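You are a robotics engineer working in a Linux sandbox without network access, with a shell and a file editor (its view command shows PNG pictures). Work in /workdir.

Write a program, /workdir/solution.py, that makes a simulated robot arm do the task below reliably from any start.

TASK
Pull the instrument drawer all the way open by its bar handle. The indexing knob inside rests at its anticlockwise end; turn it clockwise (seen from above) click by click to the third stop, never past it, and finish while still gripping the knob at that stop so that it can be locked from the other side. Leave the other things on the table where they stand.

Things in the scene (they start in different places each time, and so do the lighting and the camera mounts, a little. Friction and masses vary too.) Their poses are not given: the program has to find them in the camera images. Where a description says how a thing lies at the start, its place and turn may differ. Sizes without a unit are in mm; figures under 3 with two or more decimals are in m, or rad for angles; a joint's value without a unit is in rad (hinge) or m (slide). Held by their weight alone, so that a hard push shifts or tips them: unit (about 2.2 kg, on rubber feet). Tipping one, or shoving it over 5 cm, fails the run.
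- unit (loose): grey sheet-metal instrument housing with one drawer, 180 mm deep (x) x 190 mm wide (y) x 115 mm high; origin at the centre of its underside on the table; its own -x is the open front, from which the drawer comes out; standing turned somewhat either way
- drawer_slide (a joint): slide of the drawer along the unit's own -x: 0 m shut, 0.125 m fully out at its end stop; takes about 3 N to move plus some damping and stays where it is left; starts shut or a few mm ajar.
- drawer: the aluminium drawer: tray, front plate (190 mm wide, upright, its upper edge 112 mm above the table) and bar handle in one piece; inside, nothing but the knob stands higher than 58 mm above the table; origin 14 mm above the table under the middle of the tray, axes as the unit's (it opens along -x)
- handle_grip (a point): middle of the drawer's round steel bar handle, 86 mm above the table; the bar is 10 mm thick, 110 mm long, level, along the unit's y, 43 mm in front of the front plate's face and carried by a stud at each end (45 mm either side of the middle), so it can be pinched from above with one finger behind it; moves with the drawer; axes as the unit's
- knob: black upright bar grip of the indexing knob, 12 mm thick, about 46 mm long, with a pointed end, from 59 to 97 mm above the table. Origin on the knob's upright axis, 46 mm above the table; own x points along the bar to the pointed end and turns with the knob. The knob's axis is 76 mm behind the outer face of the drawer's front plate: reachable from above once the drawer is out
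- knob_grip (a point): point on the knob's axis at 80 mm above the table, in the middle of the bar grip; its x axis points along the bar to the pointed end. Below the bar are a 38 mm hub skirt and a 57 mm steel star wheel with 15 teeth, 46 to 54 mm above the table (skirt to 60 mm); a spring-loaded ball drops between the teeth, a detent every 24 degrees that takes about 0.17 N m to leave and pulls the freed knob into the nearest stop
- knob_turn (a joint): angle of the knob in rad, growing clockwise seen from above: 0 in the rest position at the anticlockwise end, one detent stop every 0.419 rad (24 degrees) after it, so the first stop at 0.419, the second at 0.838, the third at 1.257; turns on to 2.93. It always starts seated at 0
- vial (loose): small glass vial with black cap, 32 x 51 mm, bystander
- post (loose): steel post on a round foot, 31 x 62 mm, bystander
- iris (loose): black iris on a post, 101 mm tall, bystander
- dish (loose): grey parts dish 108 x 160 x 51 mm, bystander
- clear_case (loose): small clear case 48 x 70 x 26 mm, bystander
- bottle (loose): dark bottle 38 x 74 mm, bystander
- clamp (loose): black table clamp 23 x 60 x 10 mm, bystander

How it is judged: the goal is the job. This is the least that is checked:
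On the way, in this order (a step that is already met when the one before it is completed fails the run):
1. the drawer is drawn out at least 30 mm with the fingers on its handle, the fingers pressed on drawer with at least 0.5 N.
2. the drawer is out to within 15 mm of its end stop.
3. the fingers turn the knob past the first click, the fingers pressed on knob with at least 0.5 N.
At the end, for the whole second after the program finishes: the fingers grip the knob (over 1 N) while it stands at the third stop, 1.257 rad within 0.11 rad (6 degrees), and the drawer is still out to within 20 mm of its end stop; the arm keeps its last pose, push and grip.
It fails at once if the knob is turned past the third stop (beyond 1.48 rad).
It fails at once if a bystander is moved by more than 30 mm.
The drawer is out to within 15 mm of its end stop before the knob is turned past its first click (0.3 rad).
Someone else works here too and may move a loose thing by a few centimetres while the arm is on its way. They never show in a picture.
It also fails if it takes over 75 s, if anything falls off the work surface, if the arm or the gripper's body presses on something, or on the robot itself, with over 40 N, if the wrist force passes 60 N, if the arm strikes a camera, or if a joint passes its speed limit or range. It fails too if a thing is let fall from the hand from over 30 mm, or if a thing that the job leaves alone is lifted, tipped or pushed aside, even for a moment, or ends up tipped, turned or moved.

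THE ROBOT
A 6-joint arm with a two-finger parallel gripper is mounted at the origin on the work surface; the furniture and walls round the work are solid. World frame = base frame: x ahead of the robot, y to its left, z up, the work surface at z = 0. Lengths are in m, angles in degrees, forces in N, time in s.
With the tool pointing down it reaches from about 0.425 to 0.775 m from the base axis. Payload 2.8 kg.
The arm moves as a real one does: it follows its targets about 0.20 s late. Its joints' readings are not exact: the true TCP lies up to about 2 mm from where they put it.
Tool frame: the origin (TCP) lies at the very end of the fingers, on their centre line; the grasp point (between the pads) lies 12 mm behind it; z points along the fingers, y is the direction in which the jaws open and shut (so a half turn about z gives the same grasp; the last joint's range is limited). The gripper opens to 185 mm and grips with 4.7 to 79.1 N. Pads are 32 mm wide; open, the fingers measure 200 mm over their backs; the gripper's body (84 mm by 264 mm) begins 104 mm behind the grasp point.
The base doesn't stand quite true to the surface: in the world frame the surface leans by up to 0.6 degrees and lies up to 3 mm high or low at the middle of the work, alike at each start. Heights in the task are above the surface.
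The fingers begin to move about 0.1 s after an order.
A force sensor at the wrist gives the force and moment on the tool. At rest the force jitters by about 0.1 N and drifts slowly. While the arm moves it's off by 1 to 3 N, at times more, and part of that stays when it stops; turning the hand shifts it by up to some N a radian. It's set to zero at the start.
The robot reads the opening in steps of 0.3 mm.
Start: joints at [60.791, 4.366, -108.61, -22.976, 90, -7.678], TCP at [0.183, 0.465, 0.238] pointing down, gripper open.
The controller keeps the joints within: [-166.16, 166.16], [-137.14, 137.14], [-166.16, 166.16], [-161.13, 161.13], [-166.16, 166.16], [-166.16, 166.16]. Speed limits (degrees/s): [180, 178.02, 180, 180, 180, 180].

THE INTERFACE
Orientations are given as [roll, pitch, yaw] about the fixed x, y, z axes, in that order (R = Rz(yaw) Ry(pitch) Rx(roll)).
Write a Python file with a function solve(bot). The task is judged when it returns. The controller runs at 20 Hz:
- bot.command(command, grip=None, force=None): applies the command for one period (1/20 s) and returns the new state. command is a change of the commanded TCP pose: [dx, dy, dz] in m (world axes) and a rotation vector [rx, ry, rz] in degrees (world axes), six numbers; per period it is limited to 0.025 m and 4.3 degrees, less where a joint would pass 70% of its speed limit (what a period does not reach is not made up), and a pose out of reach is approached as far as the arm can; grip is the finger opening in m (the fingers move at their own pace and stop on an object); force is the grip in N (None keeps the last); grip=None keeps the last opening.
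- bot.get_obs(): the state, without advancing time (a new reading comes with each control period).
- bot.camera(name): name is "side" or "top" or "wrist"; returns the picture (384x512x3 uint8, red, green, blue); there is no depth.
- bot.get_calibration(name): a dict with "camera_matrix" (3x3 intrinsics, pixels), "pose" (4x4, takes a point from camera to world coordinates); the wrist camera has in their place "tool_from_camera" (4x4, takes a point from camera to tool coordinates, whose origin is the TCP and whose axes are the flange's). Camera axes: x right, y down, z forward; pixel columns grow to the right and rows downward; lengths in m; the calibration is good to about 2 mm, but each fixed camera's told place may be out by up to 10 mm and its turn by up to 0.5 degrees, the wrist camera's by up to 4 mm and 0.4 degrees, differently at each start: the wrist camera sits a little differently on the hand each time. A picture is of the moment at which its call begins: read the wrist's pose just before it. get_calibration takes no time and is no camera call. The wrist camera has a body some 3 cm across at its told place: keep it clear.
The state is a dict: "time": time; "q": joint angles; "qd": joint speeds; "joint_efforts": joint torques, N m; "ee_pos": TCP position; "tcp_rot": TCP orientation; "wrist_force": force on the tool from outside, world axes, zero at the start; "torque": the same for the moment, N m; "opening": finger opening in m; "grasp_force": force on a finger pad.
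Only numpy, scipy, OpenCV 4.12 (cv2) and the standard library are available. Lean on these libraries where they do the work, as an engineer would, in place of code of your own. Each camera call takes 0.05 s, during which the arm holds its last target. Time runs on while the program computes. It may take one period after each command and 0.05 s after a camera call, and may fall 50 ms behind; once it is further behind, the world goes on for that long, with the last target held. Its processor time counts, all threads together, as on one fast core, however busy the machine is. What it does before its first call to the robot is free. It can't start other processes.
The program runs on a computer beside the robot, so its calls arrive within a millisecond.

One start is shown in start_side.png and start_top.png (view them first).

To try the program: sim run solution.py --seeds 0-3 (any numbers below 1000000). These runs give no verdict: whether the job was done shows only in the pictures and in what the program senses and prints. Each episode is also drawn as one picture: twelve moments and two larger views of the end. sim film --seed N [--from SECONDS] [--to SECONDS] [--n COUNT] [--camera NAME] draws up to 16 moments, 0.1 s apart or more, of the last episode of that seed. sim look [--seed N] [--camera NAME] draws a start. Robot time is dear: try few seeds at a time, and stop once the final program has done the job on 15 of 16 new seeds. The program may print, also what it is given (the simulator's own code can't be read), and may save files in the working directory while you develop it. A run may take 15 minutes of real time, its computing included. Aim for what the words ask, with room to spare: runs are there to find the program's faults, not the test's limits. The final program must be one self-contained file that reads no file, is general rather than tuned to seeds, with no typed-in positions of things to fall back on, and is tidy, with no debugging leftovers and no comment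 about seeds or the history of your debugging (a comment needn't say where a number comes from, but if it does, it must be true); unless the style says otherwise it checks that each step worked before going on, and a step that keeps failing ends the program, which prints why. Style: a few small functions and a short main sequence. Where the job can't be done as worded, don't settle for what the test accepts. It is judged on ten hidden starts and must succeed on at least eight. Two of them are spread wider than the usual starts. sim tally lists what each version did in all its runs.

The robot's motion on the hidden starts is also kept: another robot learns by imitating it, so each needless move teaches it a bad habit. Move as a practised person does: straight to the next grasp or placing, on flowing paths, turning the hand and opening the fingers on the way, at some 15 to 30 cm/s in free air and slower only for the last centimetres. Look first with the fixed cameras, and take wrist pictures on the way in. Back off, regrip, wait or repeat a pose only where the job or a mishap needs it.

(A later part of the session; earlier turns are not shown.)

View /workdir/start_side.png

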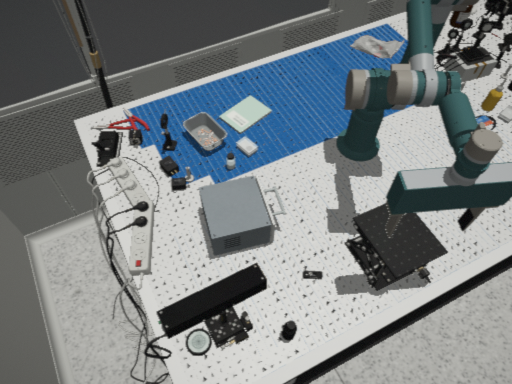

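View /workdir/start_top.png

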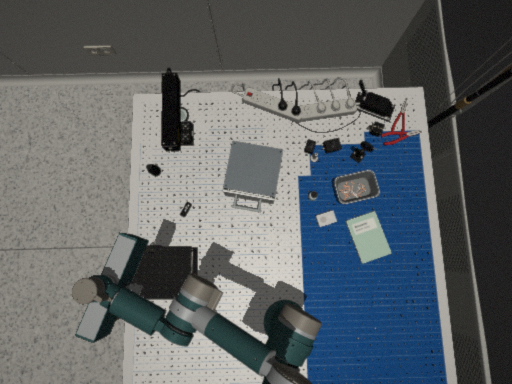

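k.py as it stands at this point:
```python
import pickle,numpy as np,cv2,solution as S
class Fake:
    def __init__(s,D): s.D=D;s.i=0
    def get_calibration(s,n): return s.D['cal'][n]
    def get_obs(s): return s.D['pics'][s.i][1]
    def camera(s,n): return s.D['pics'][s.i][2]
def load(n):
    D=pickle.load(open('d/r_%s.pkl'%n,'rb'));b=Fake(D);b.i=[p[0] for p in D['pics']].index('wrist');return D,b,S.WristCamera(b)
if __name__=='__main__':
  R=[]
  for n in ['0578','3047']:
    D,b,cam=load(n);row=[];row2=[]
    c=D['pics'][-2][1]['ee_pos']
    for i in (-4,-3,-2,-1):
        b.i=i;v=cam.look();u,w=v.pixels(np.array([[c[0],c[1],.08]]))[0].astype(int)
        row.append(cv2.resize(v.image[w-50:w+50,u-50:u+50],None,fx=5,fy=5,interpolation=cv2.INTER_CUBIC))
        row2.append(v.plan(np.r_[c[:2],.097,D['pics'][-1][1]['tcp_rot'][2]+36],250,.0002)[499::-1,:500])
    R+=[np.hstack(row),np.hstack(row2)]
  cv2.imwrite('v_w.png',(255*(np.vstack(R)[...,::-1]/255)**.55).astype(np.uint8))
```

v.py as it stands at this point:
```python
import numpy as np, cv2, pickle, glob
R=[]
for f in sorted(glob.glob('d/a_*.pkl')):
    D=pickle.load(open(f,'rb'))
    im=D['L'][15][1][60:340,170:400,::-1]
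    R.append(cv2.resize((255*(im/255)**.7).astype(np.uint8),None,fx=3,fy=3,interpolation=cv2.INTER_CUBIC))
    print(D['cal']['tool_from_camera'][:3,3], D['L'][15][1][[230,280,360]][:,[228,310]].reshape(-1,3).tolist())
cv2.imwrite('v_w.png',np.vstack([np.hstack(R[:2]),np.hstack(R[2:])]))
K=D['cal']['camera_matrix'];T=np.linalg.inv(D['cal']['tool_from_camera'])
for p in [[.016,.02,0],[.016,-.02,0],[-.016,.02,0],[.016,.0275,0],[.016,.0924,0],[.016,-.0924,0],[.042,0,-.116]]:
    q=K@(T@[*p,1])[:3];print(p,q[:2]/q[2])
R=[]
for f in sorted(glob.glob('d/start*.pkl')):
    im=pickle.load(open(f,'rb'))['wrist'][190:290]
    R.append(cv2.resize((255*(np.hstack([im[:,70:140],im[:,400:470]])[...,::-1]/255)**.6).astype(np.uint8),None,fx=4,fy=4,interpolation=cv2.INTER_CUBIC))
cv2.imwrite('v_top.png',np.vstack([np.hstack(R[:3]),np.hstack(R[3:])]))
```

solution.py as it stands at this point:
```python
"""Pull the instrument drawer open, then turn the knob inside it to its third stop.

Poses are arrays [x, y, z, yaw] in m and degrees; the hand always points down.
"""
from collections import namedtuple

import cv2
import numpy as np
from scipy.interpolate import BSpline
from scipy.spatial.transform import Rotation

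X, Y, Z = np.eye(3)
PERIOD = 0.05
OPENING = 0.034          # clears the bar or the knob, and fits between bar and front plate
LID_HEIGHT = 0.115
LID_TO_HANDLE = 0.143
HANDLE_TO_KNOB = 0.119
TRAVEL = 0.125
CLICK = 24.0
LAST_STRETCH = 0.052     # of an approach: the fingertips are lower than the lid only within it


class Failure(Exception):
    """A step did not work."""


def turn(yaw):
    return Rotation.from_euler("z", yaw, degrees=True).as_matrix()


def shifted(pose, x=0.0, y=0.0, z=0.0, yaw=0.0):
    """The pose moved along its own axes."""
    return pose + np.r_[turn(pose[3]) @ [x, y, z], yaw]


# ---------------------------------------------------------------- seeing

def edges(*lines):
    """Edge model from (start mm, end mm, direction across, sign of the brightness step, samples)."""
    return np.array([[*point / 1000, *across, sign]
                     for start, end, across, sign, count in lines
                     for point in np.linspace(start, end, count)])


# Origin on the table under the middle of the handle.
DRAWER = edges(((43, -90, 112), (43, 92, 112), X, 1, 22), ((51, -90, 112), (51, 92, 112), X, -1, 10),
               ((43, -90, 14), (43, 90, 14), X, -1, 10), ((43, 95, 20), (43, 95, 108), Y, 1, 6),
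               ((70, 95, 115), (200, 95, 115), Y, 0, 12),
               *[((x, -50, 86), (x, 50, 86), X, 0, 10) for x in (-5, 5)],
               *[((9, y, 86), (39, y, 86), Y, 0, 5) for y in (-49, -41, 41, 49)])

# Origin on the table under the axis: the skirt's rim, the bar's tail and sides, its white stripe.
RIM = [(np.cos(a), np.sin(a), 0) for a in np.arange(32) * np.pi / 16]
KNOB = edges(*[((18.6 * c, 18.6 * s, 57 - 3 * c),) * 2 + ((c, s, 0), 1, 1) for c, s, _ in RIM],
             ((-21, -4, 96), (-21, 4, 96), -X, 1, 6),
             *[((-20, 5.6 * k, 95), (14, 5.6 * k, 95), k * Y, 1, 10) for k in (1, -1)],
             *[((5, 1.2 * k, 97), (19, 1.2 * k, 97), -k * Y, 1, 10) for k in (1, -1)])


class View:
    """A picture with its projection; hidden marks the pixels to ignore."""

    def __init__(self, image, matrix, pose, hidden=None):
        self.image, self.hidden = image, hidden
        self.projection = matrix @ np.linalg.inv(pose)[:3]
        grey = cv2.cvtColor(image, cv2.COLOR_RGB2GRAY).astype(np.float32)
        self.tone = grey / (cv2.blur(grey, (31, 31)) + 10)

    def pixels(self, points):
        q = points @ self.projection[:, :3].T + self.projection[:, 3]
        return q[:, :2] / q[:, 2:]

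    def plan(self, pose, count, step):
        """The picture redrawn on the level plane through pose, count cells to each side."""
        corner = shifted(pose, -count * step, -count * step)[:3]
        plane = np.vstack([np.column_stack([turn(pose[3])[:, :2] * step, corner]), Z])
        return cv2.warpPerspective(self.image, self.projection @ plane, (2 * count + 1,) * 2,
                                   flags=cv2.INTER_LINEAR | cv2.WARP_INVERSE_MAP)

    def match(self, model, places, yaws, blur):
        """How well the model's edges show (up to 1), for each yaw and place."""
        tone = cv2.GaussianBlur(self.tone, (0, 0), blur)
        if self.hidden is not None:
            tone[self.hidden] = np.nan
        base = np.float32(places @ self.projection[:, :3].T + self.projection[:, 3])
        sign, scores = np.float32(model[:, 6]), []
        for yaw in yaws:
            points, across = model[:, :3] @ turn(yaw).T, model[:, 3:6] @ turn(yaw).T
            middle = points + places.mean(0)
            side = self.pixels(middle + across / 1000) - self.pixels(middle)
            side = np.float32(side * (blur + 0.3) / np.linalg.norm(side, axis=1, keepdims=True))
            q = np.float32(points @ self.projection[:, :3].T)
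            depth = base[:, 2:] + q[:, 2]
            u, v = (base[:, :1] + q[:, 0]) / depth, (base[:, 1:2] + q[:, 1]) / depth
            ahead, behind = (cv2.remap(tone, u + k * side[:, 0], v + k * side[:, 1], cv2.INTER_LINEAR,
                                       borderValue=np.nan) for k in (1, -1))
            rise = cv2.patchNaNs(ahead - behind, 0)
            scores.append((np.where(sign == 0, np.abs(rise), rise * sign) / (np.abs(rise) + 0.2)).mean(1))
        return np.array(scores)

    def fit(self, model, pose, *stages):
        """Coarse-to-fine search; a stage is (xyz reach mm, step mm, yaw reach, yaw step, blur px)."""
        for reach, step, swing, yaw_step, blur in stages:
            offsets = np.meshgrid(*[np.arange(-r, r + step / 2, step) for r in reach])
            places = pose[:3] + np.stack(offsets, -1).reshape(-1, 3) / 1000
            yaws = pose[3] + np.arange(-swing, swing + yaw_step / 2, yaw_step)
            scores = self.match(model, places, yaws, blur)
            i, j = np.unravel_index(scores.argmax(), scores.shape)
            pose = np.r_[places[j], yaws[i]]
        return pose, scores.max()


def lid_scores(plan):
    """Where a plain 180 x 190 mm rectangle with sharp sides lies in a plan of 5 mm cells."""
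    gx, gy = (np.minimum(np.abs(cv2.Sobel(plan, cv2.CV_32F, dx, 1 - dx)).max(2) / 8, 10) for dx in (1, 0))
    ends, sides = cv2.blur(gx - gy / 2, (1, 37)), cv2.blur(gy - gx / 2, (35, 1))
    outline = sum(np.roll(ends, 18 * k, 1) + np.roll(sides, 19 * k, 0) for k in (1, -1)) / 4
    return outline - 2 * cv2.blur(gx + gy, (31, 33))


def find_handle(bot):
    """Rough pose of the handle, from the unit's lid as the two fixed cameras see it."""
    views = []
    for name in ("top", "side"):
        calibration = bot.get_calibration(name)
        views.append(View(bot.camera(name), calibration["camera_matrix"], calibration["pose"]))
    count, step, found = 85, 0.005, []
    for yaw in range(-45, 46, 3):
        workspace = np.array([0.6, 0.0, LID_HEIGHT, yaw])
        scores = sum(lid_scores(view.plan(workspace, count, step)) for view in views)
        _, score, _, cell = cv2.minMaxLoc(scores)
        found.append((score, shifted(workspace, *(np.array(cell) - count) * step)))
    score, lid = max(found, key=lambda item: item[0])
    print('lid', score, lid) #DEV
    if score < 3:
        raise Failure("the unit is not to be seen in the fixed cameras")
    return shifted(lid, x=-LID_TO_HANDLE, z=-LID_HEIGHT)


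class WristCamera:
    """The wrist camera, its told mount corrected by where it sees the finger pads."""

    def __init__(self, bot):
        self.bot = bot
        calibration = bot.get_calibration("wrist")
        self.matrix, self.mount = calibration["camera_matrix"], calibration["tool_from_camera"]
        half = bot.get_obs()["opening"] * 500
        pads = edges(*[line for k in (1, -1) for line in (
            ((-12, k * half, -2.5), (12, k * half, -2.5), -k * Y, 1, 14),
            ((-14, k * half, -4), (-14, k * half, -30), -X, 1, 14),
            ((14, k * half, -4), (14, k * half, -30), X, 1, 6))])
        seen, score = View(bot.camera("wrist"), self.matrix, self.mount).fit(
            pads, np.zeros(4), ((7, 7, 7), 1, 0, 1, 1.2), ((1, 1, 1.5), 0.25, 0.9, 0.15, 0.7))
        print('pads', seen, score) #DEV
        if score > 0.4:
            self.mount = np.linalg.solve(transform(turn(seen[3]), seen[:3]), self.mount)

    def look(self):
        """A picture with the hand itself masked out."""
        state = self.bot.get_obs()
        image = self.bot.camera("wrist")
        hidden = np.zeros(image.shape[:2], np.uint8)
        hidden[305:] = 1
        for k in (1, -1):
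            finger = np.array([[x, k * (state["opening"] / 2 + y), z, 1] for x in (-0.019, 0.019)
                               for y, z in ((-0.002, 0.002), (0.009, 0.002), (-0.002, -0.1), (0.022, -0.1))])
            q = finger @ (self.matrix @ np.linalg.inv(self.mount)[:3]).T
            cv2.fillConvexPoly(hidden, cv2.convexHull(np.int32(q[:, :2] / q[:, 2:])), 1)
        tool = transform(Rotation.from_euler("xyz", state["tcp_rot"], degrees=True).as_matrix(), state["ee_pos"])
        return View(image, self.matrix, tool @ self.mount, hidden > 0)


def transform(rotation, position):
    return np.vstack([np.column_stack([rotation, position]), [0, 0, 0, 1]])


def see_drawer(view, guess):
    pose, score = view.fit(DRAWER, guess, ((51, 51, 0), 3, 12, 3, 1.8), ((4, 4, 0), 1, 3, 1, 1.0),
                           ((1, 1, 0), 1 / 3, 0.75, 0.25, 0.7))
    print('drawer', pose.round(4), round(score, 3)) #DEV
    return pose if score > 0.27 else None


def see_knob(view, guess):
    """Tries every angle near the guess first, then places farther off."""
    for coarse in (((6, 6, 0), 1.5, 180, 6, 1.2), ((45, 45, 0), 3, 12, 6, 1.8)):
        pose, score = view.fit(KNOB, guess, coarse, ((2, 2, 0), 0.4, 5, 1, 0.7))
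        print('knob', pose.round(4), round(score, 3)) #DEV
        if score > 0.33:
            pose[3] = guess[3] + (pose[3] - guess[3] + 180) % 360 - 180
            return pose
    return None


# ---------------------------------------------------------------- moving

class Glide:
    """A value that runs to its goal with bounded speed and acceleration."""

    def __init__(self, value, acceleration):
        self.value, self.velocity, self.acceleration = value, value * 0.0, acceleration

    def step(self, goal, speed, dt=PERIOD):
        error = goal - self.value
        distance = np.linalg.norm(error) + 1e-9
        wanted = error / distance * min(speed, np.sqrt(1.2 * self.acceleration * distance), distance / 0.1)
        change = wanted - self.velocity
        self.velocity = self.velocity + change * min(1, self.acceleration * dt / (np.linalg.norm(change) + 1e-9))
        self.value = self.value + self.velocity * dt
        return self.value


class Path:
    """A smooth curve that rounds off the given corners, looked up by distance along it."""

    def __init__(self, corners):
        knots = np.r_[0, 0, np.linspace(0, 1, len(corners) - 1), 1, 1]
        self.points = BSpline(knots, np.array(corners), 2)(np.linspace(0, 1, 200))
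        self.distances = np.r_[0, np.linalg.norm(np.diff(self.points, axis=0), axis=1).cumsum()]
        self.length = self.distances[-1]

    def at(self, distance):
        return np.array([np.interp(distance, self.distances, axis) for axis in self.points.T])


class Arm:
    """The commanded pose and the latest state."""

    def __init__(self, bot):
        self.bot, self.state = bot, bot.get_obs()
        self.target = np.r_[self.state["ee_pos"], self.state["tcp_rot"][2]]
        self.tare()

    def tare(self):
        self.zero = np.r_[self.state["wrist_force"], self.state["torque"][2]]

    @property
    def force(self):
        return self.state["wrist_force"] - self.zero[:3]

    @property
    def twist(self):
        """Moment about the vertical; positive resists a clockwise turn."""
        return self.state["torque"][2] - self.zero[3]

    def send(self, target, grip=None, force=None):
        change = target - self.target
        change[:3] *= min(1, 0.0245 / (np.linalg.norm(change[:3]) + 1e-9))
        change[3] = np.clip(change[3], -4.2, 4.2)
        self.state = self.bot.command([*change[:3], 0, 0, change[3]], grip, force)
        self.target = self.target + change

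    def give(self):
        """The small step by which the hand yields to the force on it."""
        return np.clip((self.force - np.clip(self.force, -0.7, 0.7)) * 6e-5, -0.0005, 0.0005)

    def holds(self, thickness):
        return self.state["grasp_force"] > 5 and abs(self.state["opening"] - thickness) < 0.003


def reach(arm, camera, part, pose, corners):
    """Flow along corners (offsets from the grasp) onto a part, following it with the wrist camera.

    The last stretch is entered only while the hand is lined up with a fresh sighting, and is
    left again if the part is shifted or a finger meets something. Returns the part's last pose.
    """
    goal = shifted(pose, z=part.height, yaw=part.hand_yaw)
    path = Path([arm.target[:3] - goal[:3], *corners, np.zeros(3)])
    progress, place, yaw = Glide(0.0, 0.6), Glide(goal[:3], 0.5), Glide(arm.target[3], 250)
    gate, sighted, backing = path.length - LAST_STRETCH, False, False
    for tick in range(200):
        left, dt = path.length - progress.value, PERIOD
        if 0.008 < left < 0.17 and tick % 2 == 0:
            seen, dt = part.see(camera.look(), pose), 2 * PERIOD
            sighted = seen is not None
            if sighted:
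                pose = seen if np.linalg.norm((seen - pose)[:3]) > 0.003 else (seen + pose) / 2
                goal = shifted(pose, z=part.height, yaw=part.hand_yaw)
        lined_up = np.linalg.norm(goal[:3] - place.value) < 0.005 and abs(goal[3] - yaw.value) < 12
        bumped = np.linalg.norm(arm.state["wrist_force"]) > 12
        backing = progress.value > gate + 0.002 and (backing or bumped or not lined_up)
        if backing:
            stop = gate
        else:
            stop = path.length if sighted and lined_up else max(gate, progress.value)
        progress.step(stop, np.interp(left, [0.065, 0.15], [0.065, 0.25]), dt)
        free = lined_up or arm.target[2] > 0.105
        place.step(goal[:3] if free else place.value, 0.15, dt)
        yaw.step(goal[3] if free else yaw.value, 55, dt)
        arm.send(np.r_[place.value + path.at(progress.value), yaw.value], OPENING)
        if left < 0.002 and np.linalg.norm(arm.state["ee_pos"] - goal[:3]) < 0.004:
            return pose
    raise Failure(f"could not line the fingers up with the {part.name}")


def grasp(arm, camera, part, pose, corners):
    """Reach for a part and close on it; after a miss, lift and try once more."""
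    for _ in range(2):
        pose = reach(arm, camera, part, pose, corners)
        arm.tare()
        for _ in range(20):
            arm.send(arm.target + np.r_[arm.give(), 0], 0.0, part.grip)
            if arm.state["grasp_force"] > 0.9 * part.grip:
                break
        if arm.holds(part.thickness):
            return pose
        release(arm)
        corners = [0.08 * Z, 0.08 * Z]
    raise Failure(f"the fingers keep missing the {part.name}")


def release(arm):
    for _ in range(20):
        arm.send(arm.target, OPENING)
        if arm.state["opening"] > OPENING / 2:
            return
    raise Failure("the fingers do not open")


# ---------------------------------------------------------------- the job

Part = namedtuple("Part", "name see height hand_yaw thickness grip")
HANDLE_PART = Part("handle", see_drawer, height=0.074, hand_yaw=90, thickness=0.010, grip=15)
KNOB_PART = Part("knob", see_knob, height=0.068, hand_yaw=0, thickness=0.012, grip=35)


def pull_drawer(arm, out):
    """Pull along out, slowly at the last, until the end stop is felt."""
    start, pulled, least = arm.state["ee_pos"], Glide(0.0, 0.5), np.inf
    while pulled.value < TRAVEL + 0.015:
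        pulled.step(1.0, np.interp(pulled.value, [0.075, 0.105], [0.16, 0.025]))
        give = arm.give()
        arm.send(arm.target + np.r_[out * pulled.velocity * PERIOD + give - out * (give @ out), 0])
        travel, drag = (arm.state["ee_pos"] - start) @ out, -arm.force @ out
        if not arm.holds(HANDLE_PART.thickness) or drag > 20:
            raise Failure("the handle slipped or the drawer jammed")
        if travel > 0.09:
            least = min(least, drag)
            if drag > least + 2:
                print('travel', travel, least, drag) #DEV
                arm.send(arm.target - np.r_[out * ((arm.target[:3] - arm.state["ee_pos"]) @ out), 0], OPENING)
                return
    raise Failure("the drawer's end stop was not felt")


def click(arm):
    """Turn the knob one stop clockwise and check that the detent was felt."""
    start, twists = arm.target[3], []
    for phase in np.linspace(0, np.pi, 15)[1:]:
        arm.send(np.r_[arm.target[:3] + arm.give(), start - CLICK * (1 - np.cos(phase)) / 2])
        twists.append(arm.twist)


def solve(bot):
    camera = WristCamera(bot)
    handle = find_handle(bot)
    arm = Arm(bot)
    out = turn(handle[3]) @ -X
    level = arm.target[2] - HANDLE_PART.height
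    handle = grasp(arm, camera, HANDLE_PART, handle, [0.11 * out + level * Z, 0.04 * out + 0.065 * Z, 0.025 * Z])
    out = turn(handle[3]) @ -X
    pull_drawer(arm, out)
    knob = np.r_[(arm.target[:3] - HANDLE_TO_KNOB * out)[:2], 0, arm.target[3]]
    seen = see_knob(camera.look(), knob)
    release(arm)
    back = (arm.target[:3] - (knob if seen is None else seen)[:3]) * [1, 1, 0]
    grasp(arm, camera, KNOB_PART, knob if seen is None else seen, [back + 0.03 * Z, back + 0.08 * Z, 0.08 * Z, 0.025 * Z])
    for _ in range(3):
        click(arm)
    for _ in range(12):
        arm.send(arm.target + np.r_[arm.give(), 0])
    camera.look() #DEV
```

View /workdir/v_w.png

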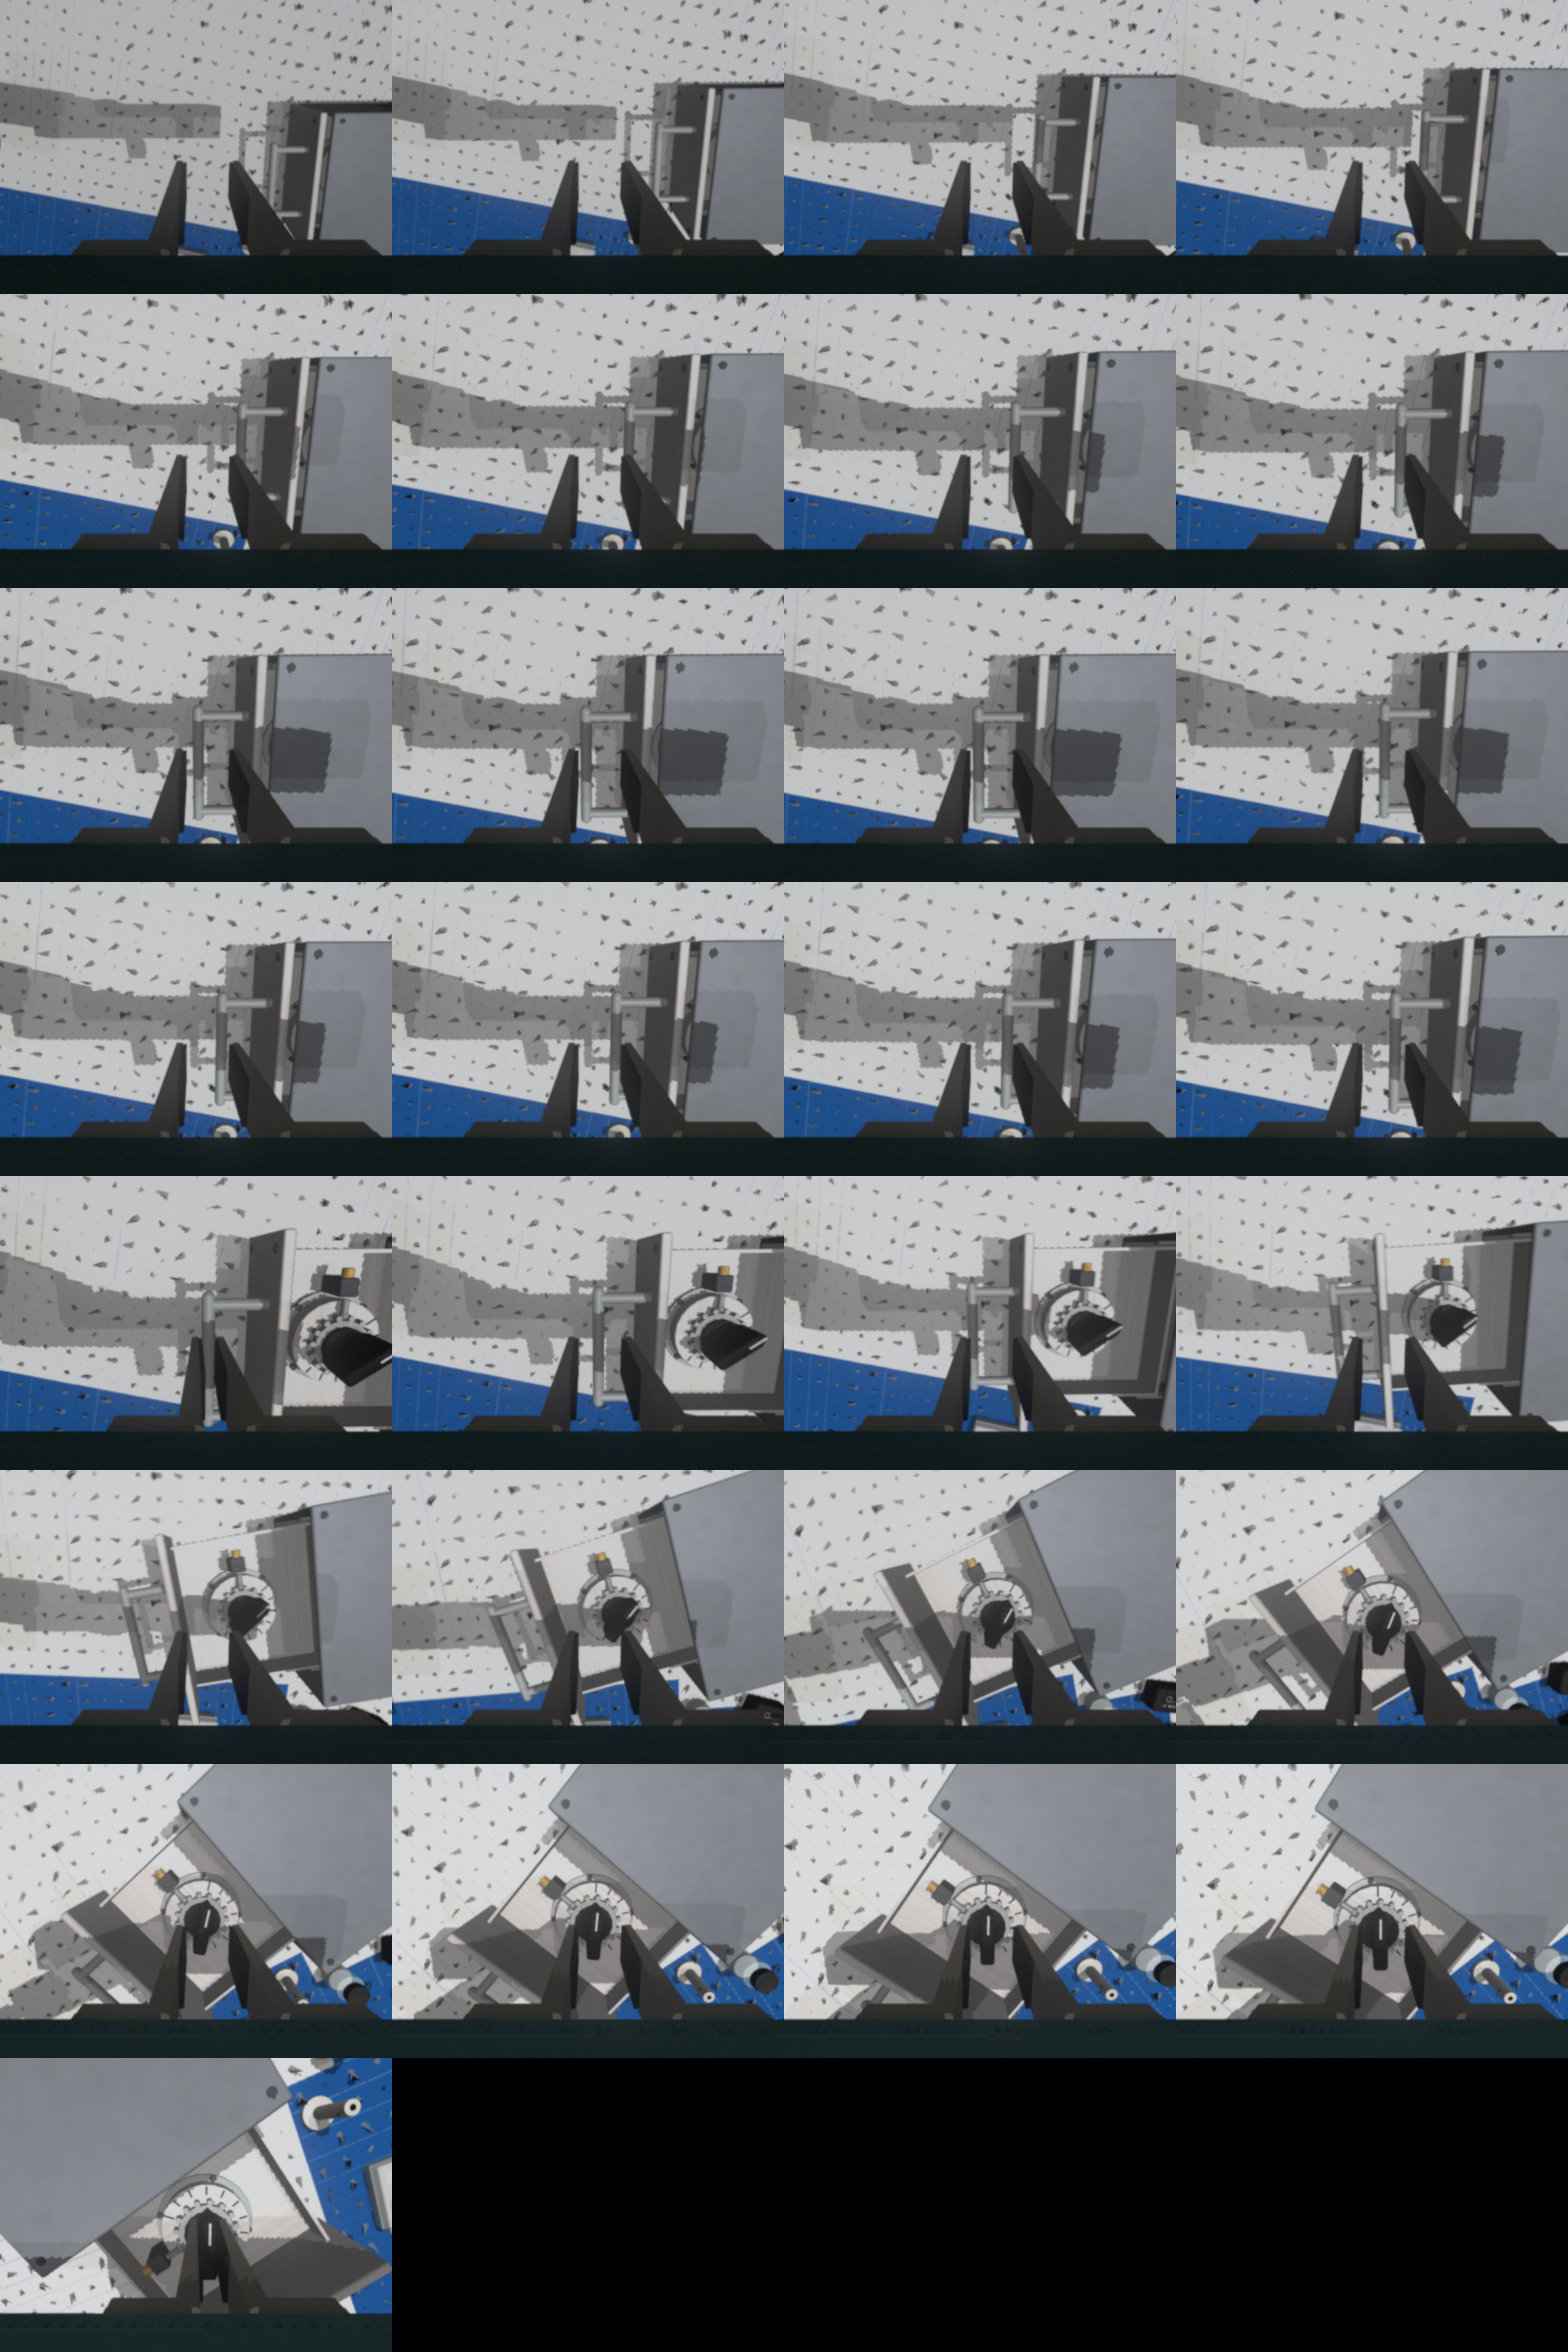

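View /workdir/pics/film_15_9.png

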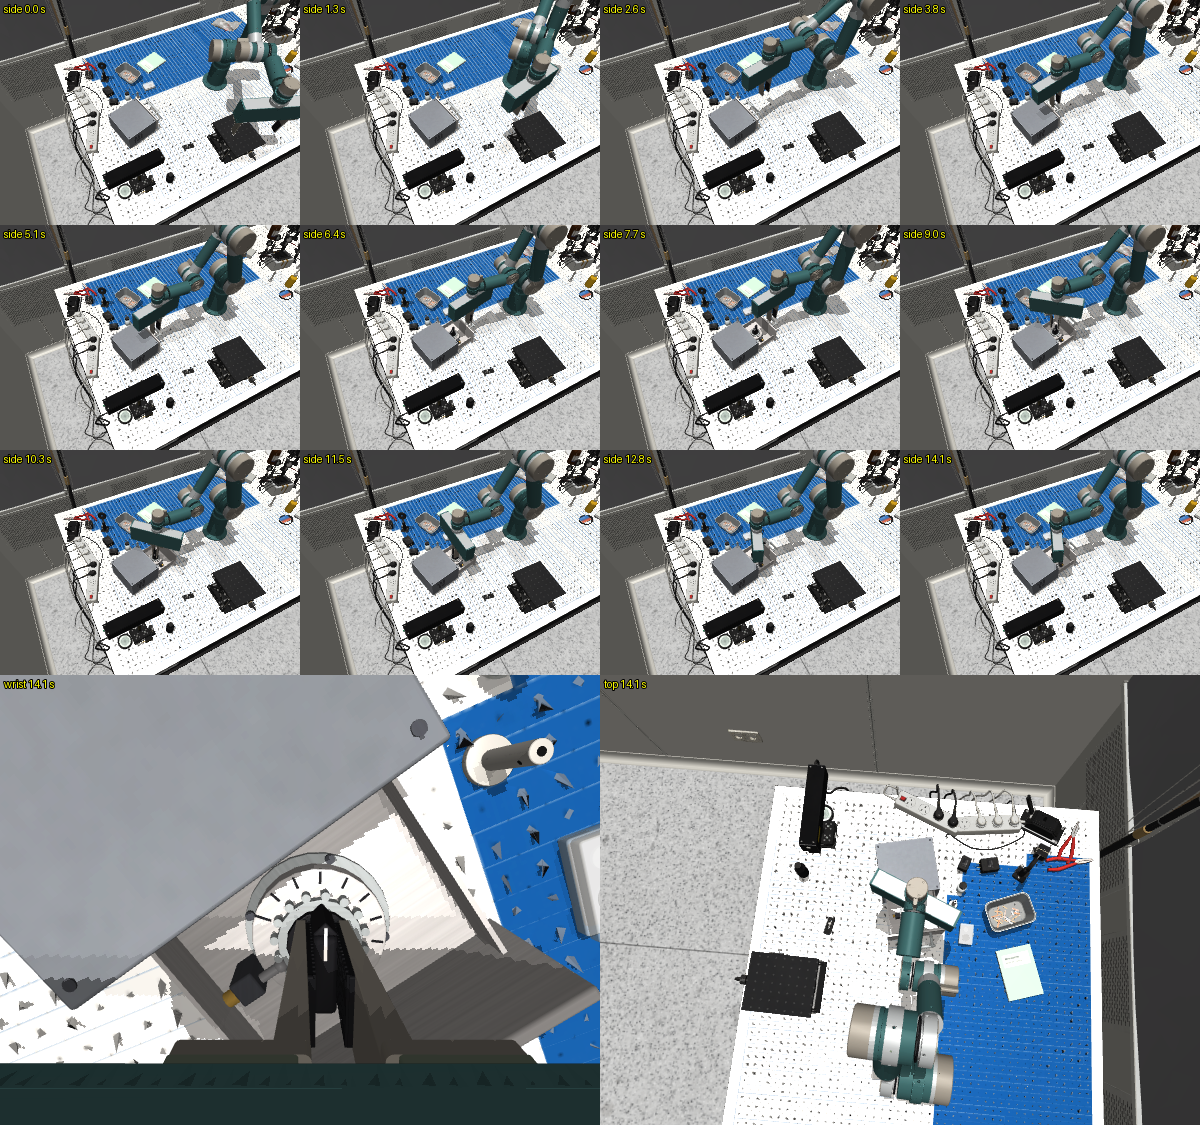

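```bash
cd /workdir; cat > tune.py <<'E'
from k import *
from solution import *
import glob,io,contextlib
np.set_printoptions(precision=2,suppress=True,linewidth=200)
V=[]
with contextlib.redirect_stdout(io.StringIO()):
  for f in glob.glob('d/r_*.pkl')+['old/r_0578.pkl']:
    D=pickle.load(open(f,'rb'));b=Fake(D);b.i=0;cam=WristCamera(b)
    o=[l[2] for l in D['log'] if l[2]['grasp_force']>5][0];g=np.r_[o['ee_pos'][:2],0,o['tcp_rot'][2]-90]
    for i,p in enumerate(D['pics']):
        if i>4 and p[1]['time']<o['time']:
            b.i=i;v=cam.look();q=see_drawer(v,g)
            if q is not None: V.append((v,q))
print(len(V))
n=[22,10,10,6,12,10,10,5,5,5,5];st=np.r_[0,np.cumsum(n)];off=np.arange(-3,3.1,.5)
print(off)
for a,e in zip(st,st[1:]):
    M=DRAWER[a:e];print(M[0,:3]*1000,np.array([np.mean([v.match(M,(q[:3]+turn(q[3])@M[0,3:6]*d/1000)[None],[q[3]],.7).max() for v,q in V]) for d in off]))
E
python3 tune.py
```

```text
30
[-3.  -2.5 -2.  -1.5 -1.  -0.5  0.   0.5  1.   1.5  2.   2.5  3. ]
[ 43. -90. 112.] [-0.05 -0.03  0.    0.09  0.2   0.31  0.37  0.39  0.38  0.34  0.27  0.18  0.07]
[ 51. -90. 112.] [ 0.09  0.13  0.21  0.29  0.34  0.36  0.34  0.29  0.2   0.1   0.02 -0.02 -0.04]
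[ 43. -90.  14.] [ 0.14  0.2   0.25  0.29  0.3   0.29  0.26  0.21  0.14  0.06 -0.01 -0.05 -0.07]
[43. 95. 20.] [-0.07  0.02  0.18  0.35  0.49  0.56  0.57  0.51  0.38  0.23  0.1   0.03 -0.03]
[ 70.  95. 115.] [0.06 0.09 0.12 0.13 0.09 0.16 0.22 0.22 0.16 0.09 0.07 0.07 0.07]
[ -5. -50.  86.] [0.17 0.18 0.19 0.24 0.33 0.38 0.39 0.35 0.3  0.25 0.24 0.26 0.26]
[  5. -50.  86.] [0.15 0.17 0.18 0.18 0.2  0.23 0.26 0.24 0.2  0.15 0.11 0.1  0.09]
[  9. -49.  86.] [0.05 0.06 0.06 0.05 0.04 0.05 0.06 0.05 0.03 0.02 0.04 0.05 0.06]
[  9. -41.  86.] [0.08 0.07 0.08 0.06 0.06 0.08 0.09 0.09 0.08 0.06 0.04 0.03 0.03]
[ 9. 41. 86.] [0.1  0.16 0.25 0.34 0.43 0.48 0.5  0.46 0.42 0.43 0.4  0.33 0.25]
[ 9. 49. 86.] [0.41 0.44 0.45 0.44 0.41 0.38 0.41 0.4  0.34 0.26 0.18 0.12 0.11]
```

```bash
cd /workdir; python3 - <<'E'
s=open('solution.py').read()
s=s.replace('''((43, -90, 112), (43, 92, 112), X, 1, 22), ((51, -90, 112), (51, 92, 112), X, -1, 10),
               ((43, -90, 14), (43, 90, 14), X, -1, 10), (''','''((43.4, -90, 112), (43.4, 92, 112), X, 1, 22), ((50.5, -90, 112), (50.5, 92, 112), X, -1, 10),
               ((42, -90, 14), (42, 90, 14), X, -1, 10), (''')
s=s.replace("score > 0.27 else","score > 0.23 else").replace("score > 0.33:","score > 0.27:")
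a=s.index("    def give(self)");b=s.index("    def holds")
s=s[:a]+s[b:]
s=s[:s.index("def reach(")]+'''def reach(arm, camera, part, pose, corners):
    """Flow along corners (offsets from the grasp) onto a part, following it with the wrist camera.

    The fingers go down beside the part only while they are lined up with a fresh sighting of it,
    and draw back if it is shifted under them or they meet something. Returns the part's last pose.
    """
    goal = shifted(pose, z=part.height, yaw=part.hand_yaw)
    path = Path([arm.target[:3] - goal[:3], *corners, np.zeros(3)])
    progress, place, yaw = Glide(0.0, 0.6), Glide(goal[:3], 0.5), Glide(arm.target[3], 250)
    above_lid, above_part = path.length - 0.054, path.length - 0.034
    sighted = False
    for tick in range(200):
        left, dt = path.length - progress.value, PERIOD
        if 0.008 < left < 0.17 and tick % 2 == 0:
            seen, dt = part.see(camera.look(), pose), 2 * PERIOD
            sighted = seen is not None
            if sighted:
                pose = seen if np.linalg.norm((seen - pose)[:3]) > 0.003 else (seen + pose) / 2
                goal = shifted(pose, z=part.height, yaw=part.hand_yaw)
        lined_up = np.linalg.norm(goal[:3] - place.value) < 0.005 and abs(goal[3] - yaw.value) < 15
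        bumped = np.linalg.norm(arm.state["wrist_force"]) > 10
        if bumped or not (sighted and lined_up):
            if progress.value > above_lid and progress.velocity > 0.02:
                progress.halt(max(above_lid, progress.value - progress.velocity * LAG))
            stop = above_lid if bumped else np.clip(progress.value, above_lid, above_part)
        else:
            stop = path.length
        progress.step(stop, np.interp(left, [0.075, 0.15], [0.07, 0.25]), dt)
        free = lined_up or arm.state["ee_pos"][2] > 0.1
        place.step(goal[:3] if free else place.value, 0.15, dt)
        yaw.step(goal[3] if free else yaw.value, 55, dt)
        arm.send(np.r_[place.value + path.at(progress.value), yaw.value], OPENING)
        if left < 0.002 and np.linalg.norm(arm.state["ee_pos"] - goal[:3]) < 0.005:
            return pose
    raise Failure(f"could not line the fingers up with the {part.name}")


def release(arm):
    if not arm.wait(lambda: arm.state["opening"] > OPENING / 2, grip=OPENING):
        raise Failure("the fingers do not open")


def grasp(arm, camera, part, pose, corners):
    """Reach for a part and close on it; after a miss, lift and try once more."""
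    for _ in range(2):
        pose = reach(arm, camera, part, pose, corners)
        arm.tare()
        if arm.wait(lambda: arm.holds(part), grip=0.0, force=part.grip):
            return pose
        release(arm)
        corners = [0.08 * Z, 0.08 * Z]
    raise Failure(f"the fingers keep missing the {part.name}")


# ---------------------------------------------------------------- the job

Part = namedtuple("Part", "name see height hand_yaw thickness grip")
HANDLE = Part("handle", see_drawer, height=0.074, hand_yaw=90, thickness=0.010, grip=15)
KNOB = Part("knob", see_knob, height=0.068, hand_yaw=0, thickness=0.012, grip=35)


def grasp_handle(arm, camera, handle):
    """Sweep over at the starting height and curve down onto the bar; returns the way out."""
    level = (arm.target[2] - HANDLE.height) * Z
    handle = grasp(arm, camera, HANDLE, handle, [level - turn(handle[3]) @ X * 0.04, 0.07 * Z])
    return -turn(handle[3]) @ X


def pull_drawer(arm, out):
    """Pull, slowly at the last, until the drag rises at the end stop; the fingers then start to open."""
    start, pulled, least = arm.state["ee_pos"], Glide(0.0, 0.5), np.inf
    while pulled.value < TRAVEL + 0.015:
        pulled.step(np.inf, np.interp(pulled.value, [0.075, 0.105], [0.16, 0.025]))
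        arm.send(arm.target + np.r_[out * pulled.velocity * PERIOD, 0])
        travel, drag = (arm.state["ee_pos"] - start) @ out, -arm.force @ out
        if not arm.holds(HANDLE) or drag > 20:
            raise Failure("the handle slipped or the drawer jammed")
        if travel > 0.09:
            least = min(least, drag)
            if drag > least + 2:
                print('travel', travel, least, drag) #DEV
                lead = (arm.target[:3] - arm.state["ee_pos"]) @ out
                arm.send(arm.target - np.r_[out * lead, 0], OPENING)
                return
    raise Failure("the drawer's end stop was not felt")


def grasp_knob(arm, camera, out):
    """Let go of the handle and arc over the front plate onto the knob."""
    knob = np.r_[(arm.target[:3] - HANDLE_TO_KNOB * out)[:2], 0, arm.target[3]]
    seen = see_knob(camera.look(), knob)
    knob = knob if seen is None else seen
    release(arm)
    back = (arm.target - knob)[:3] * (X + Y)
    grasp(arm, camera, KNOB, knob, [back + 0.03 * Z, back + 0.08 * Z, 0.08 * Z, 0.025 * Z])


def click(arm, yaw):
    """Turn on to the next stop, expected at yaw; returns the (yaw, twist) readings on the way."""
    start, felt = arm.target[3], []
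    for phase in np.linspace(0, 1.25, 16)[1:].clip(0, 1):
        arm.send(np.r_[arm.target[:3], start + (yaw - start) * np.sin(phase * np.pi / 2) ** 2])
        felt.append((arm.yaw, arm.twist))
    twist = np.array(felt)[:, 1]
    print('click', twist[:9].max(), twist[9:].min()) #DEV
    if not arm.holds(KNOB) or twist[:9].max() - twist[9:].min() < 0.1:
        raise Failure("the knob slipped or did not click")
    return felt


def turn_knob(arm):
    """Three clicks; the third is aimed from where the ball was felt to seat in the first stop."""
    first = arm.target[3] - CLICK
    yaws, twists = np.transpose(click(arm, first) + click(arm, first - CLICK))
    near = np.abs(yaws - first) < CLICK / 3
    yaws, twists = yaws[near], twists[near]
    steepest = np.diff(twists).argmax()
    third = yaws[steepest:steepest + 2].mean() - 2 * CLICK
    print('seat', third - first + 2 * CLICK) #DEV
    click(arm, third)
    if not arm.wait(lambda: arm.holds(KNOB) and abs(arm.yaw - third) < 0.5):
        raise Failure("the knob did not settle in the third stop")


def solve(bot):
    try:
        camera = WristCamera(bot)
        handle = find_handle(bot)
        arm = Arm(bot)
        out = grasp_handle(arm, camera, handle)
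        pull_drawer(arm, out)
        grasp_knob(arm, camera, out)
        turn_knob(arm)
        print("Done: the drawer is open and the knob is held at its third stop.")
    except Failure as failure:
        print(f"Stopped: {failure}.")
'''
s=s.replace("DRAWER = edges","DRAWER_EDGES = edges").replace("KNOB = edges","KNOB_EDGES = edges").replace("fit(DRAWER,","fit(DRAWER_EDGES,").replace("fit(KNOB,","fit(KNOB_EDGES,")
s=s.replace("LAST_STRETCH = 0.052     # of an approach: the fingertips are lower than the lid only within it\n","").replace("PERIOD = 0.05\n","PERIOD = 0.05\nLAG = 0.2\n")
s=s.replace("pulled.step(np.inf,","pulled.step(2 * TRAVEL,")
s=s.replace('''        return self.value
''','''
    def halt(self, value):
        self.value, self.velocity = value, value * 0.0
''')
s=s.replace('''    def holds(self, thickness):
        return self.state["grasp_force"] > 5 and abs(self.state["opening"] - thickness) < 0.003
''','''    def wait(self, done, grip=None, force=None):
        """Hold the pose until done(), for a second at most."""
        for _ in range(20):
            self.send(self.target, grip, force)
            if done():
                return True
        return False

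    def holds(self, part):
        return self.state["grasp_force"] > part.grip / 2 and abs(self.state["opening"] - part.thickness) < 0.003
''')
s=s.replace('''    @property
    def force(''','''    @property
    def yaw(self):
        return self.target[3] + (self.state["tcp_rot"][2] - self.target[3] + 180) % 360 - 180

    @property
    def force(''')
open('solution.py','w').write(s)
E
cat > t2.py <<'E'
from k import *
from solution import *
import glob,time
np.set_printoptions(precision=3,suppress=True,linewidth=200)
for f in glob.glob('d/start*.pkl')+glob.glob('d/r_*.pkl')+['old/r_0578.pkl']:
    D=pickle.load(open(f,'rb'))
    if 'pics' not in D: D=dict(pics=[(c,0,D[c]) for c in('top','side')],cal={c:D['cal_'+c] for c in('top','side')})
    b=Fake(D);b.camera=lambda n:[p[2] for p in D['pics'] if p[0]==n][0]
    h=find_handle(b);lid=shifted(h,x=LID_TO_HANDLE)
    v=View(b.camera('top'),D['cal']['top']['camera_matrix'],D['cal']['top']['pose']);t=time.process_time()
    r=[v.fit(DRAWER_EDGES,shifted(shifted(lid,yaw=k),x=-LID_TO_HANDLE),((18,18,0),2,3,3,.7)) for k in (0,90,-90)]
    print('   ',np.array([x[1] for x in r]),r[0][0]-h,time.process_time()-t)
E
python3 t2.py
```

```text
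lid 7.652924537658691 [ 0.664  0.126  0.115 18.   ]
    [0.498 0.236 0.167] [ 0.004  0.     0.    -3.   ] 0.024893294999999815
lid 8.336462020874023 [  0.659   0.052   0.115 -30.   ]
    [0.45  0.299 0.2  ] [-0.01   0.002  0.     0.   ] 0.024643377999999938
lid 9.609505653381348 [ 0.701  0.205  0.115 -3.   ]
    [0.557 0.238 0.325] [-0.004 -0.004  0.     0.   ] 0.024446650999999875
lid 6.804795265197754 [ 0.663  0.09   0.115 12.   ]
    [0.459 0.272 0.179] [-0.004  0.01   0.     0.   ] 0.016008831000000168
lid 9.720063209533691 [  0.636   0.051   0.115 -21.   ]
    [0.527 0.236 0.211] [0.002 0.    0.    0.   ] 0.014154259000000113
lid 11.238286972045898 [ 0.689  0.158  0.115 21.   ]
    [0.528 0.243 0.174] [ 0.004 -0.006  0.     0.   ] 0.01803990699999991
lid 10.108206748962402 [0.653 0.133 0.115 3.   ]
    [0.508 0.217 0.229] [-0.004  0.004  0.     0.   ] 0.014014852999999938
lid 8.770783424377441 [ 0.631  0.094  0.115 12.   ]
    [0.516 0.241 0.172] [ 0.004 -0.006  0.     0.   ] 0.014609014000000364
lid 11.423253059387207 [0.598 0.141 0.115 9.   ]
    [0.505 0.208 0.197] [ 0.002 -0.002  0.     0.   ] 0.014056274000000535
```

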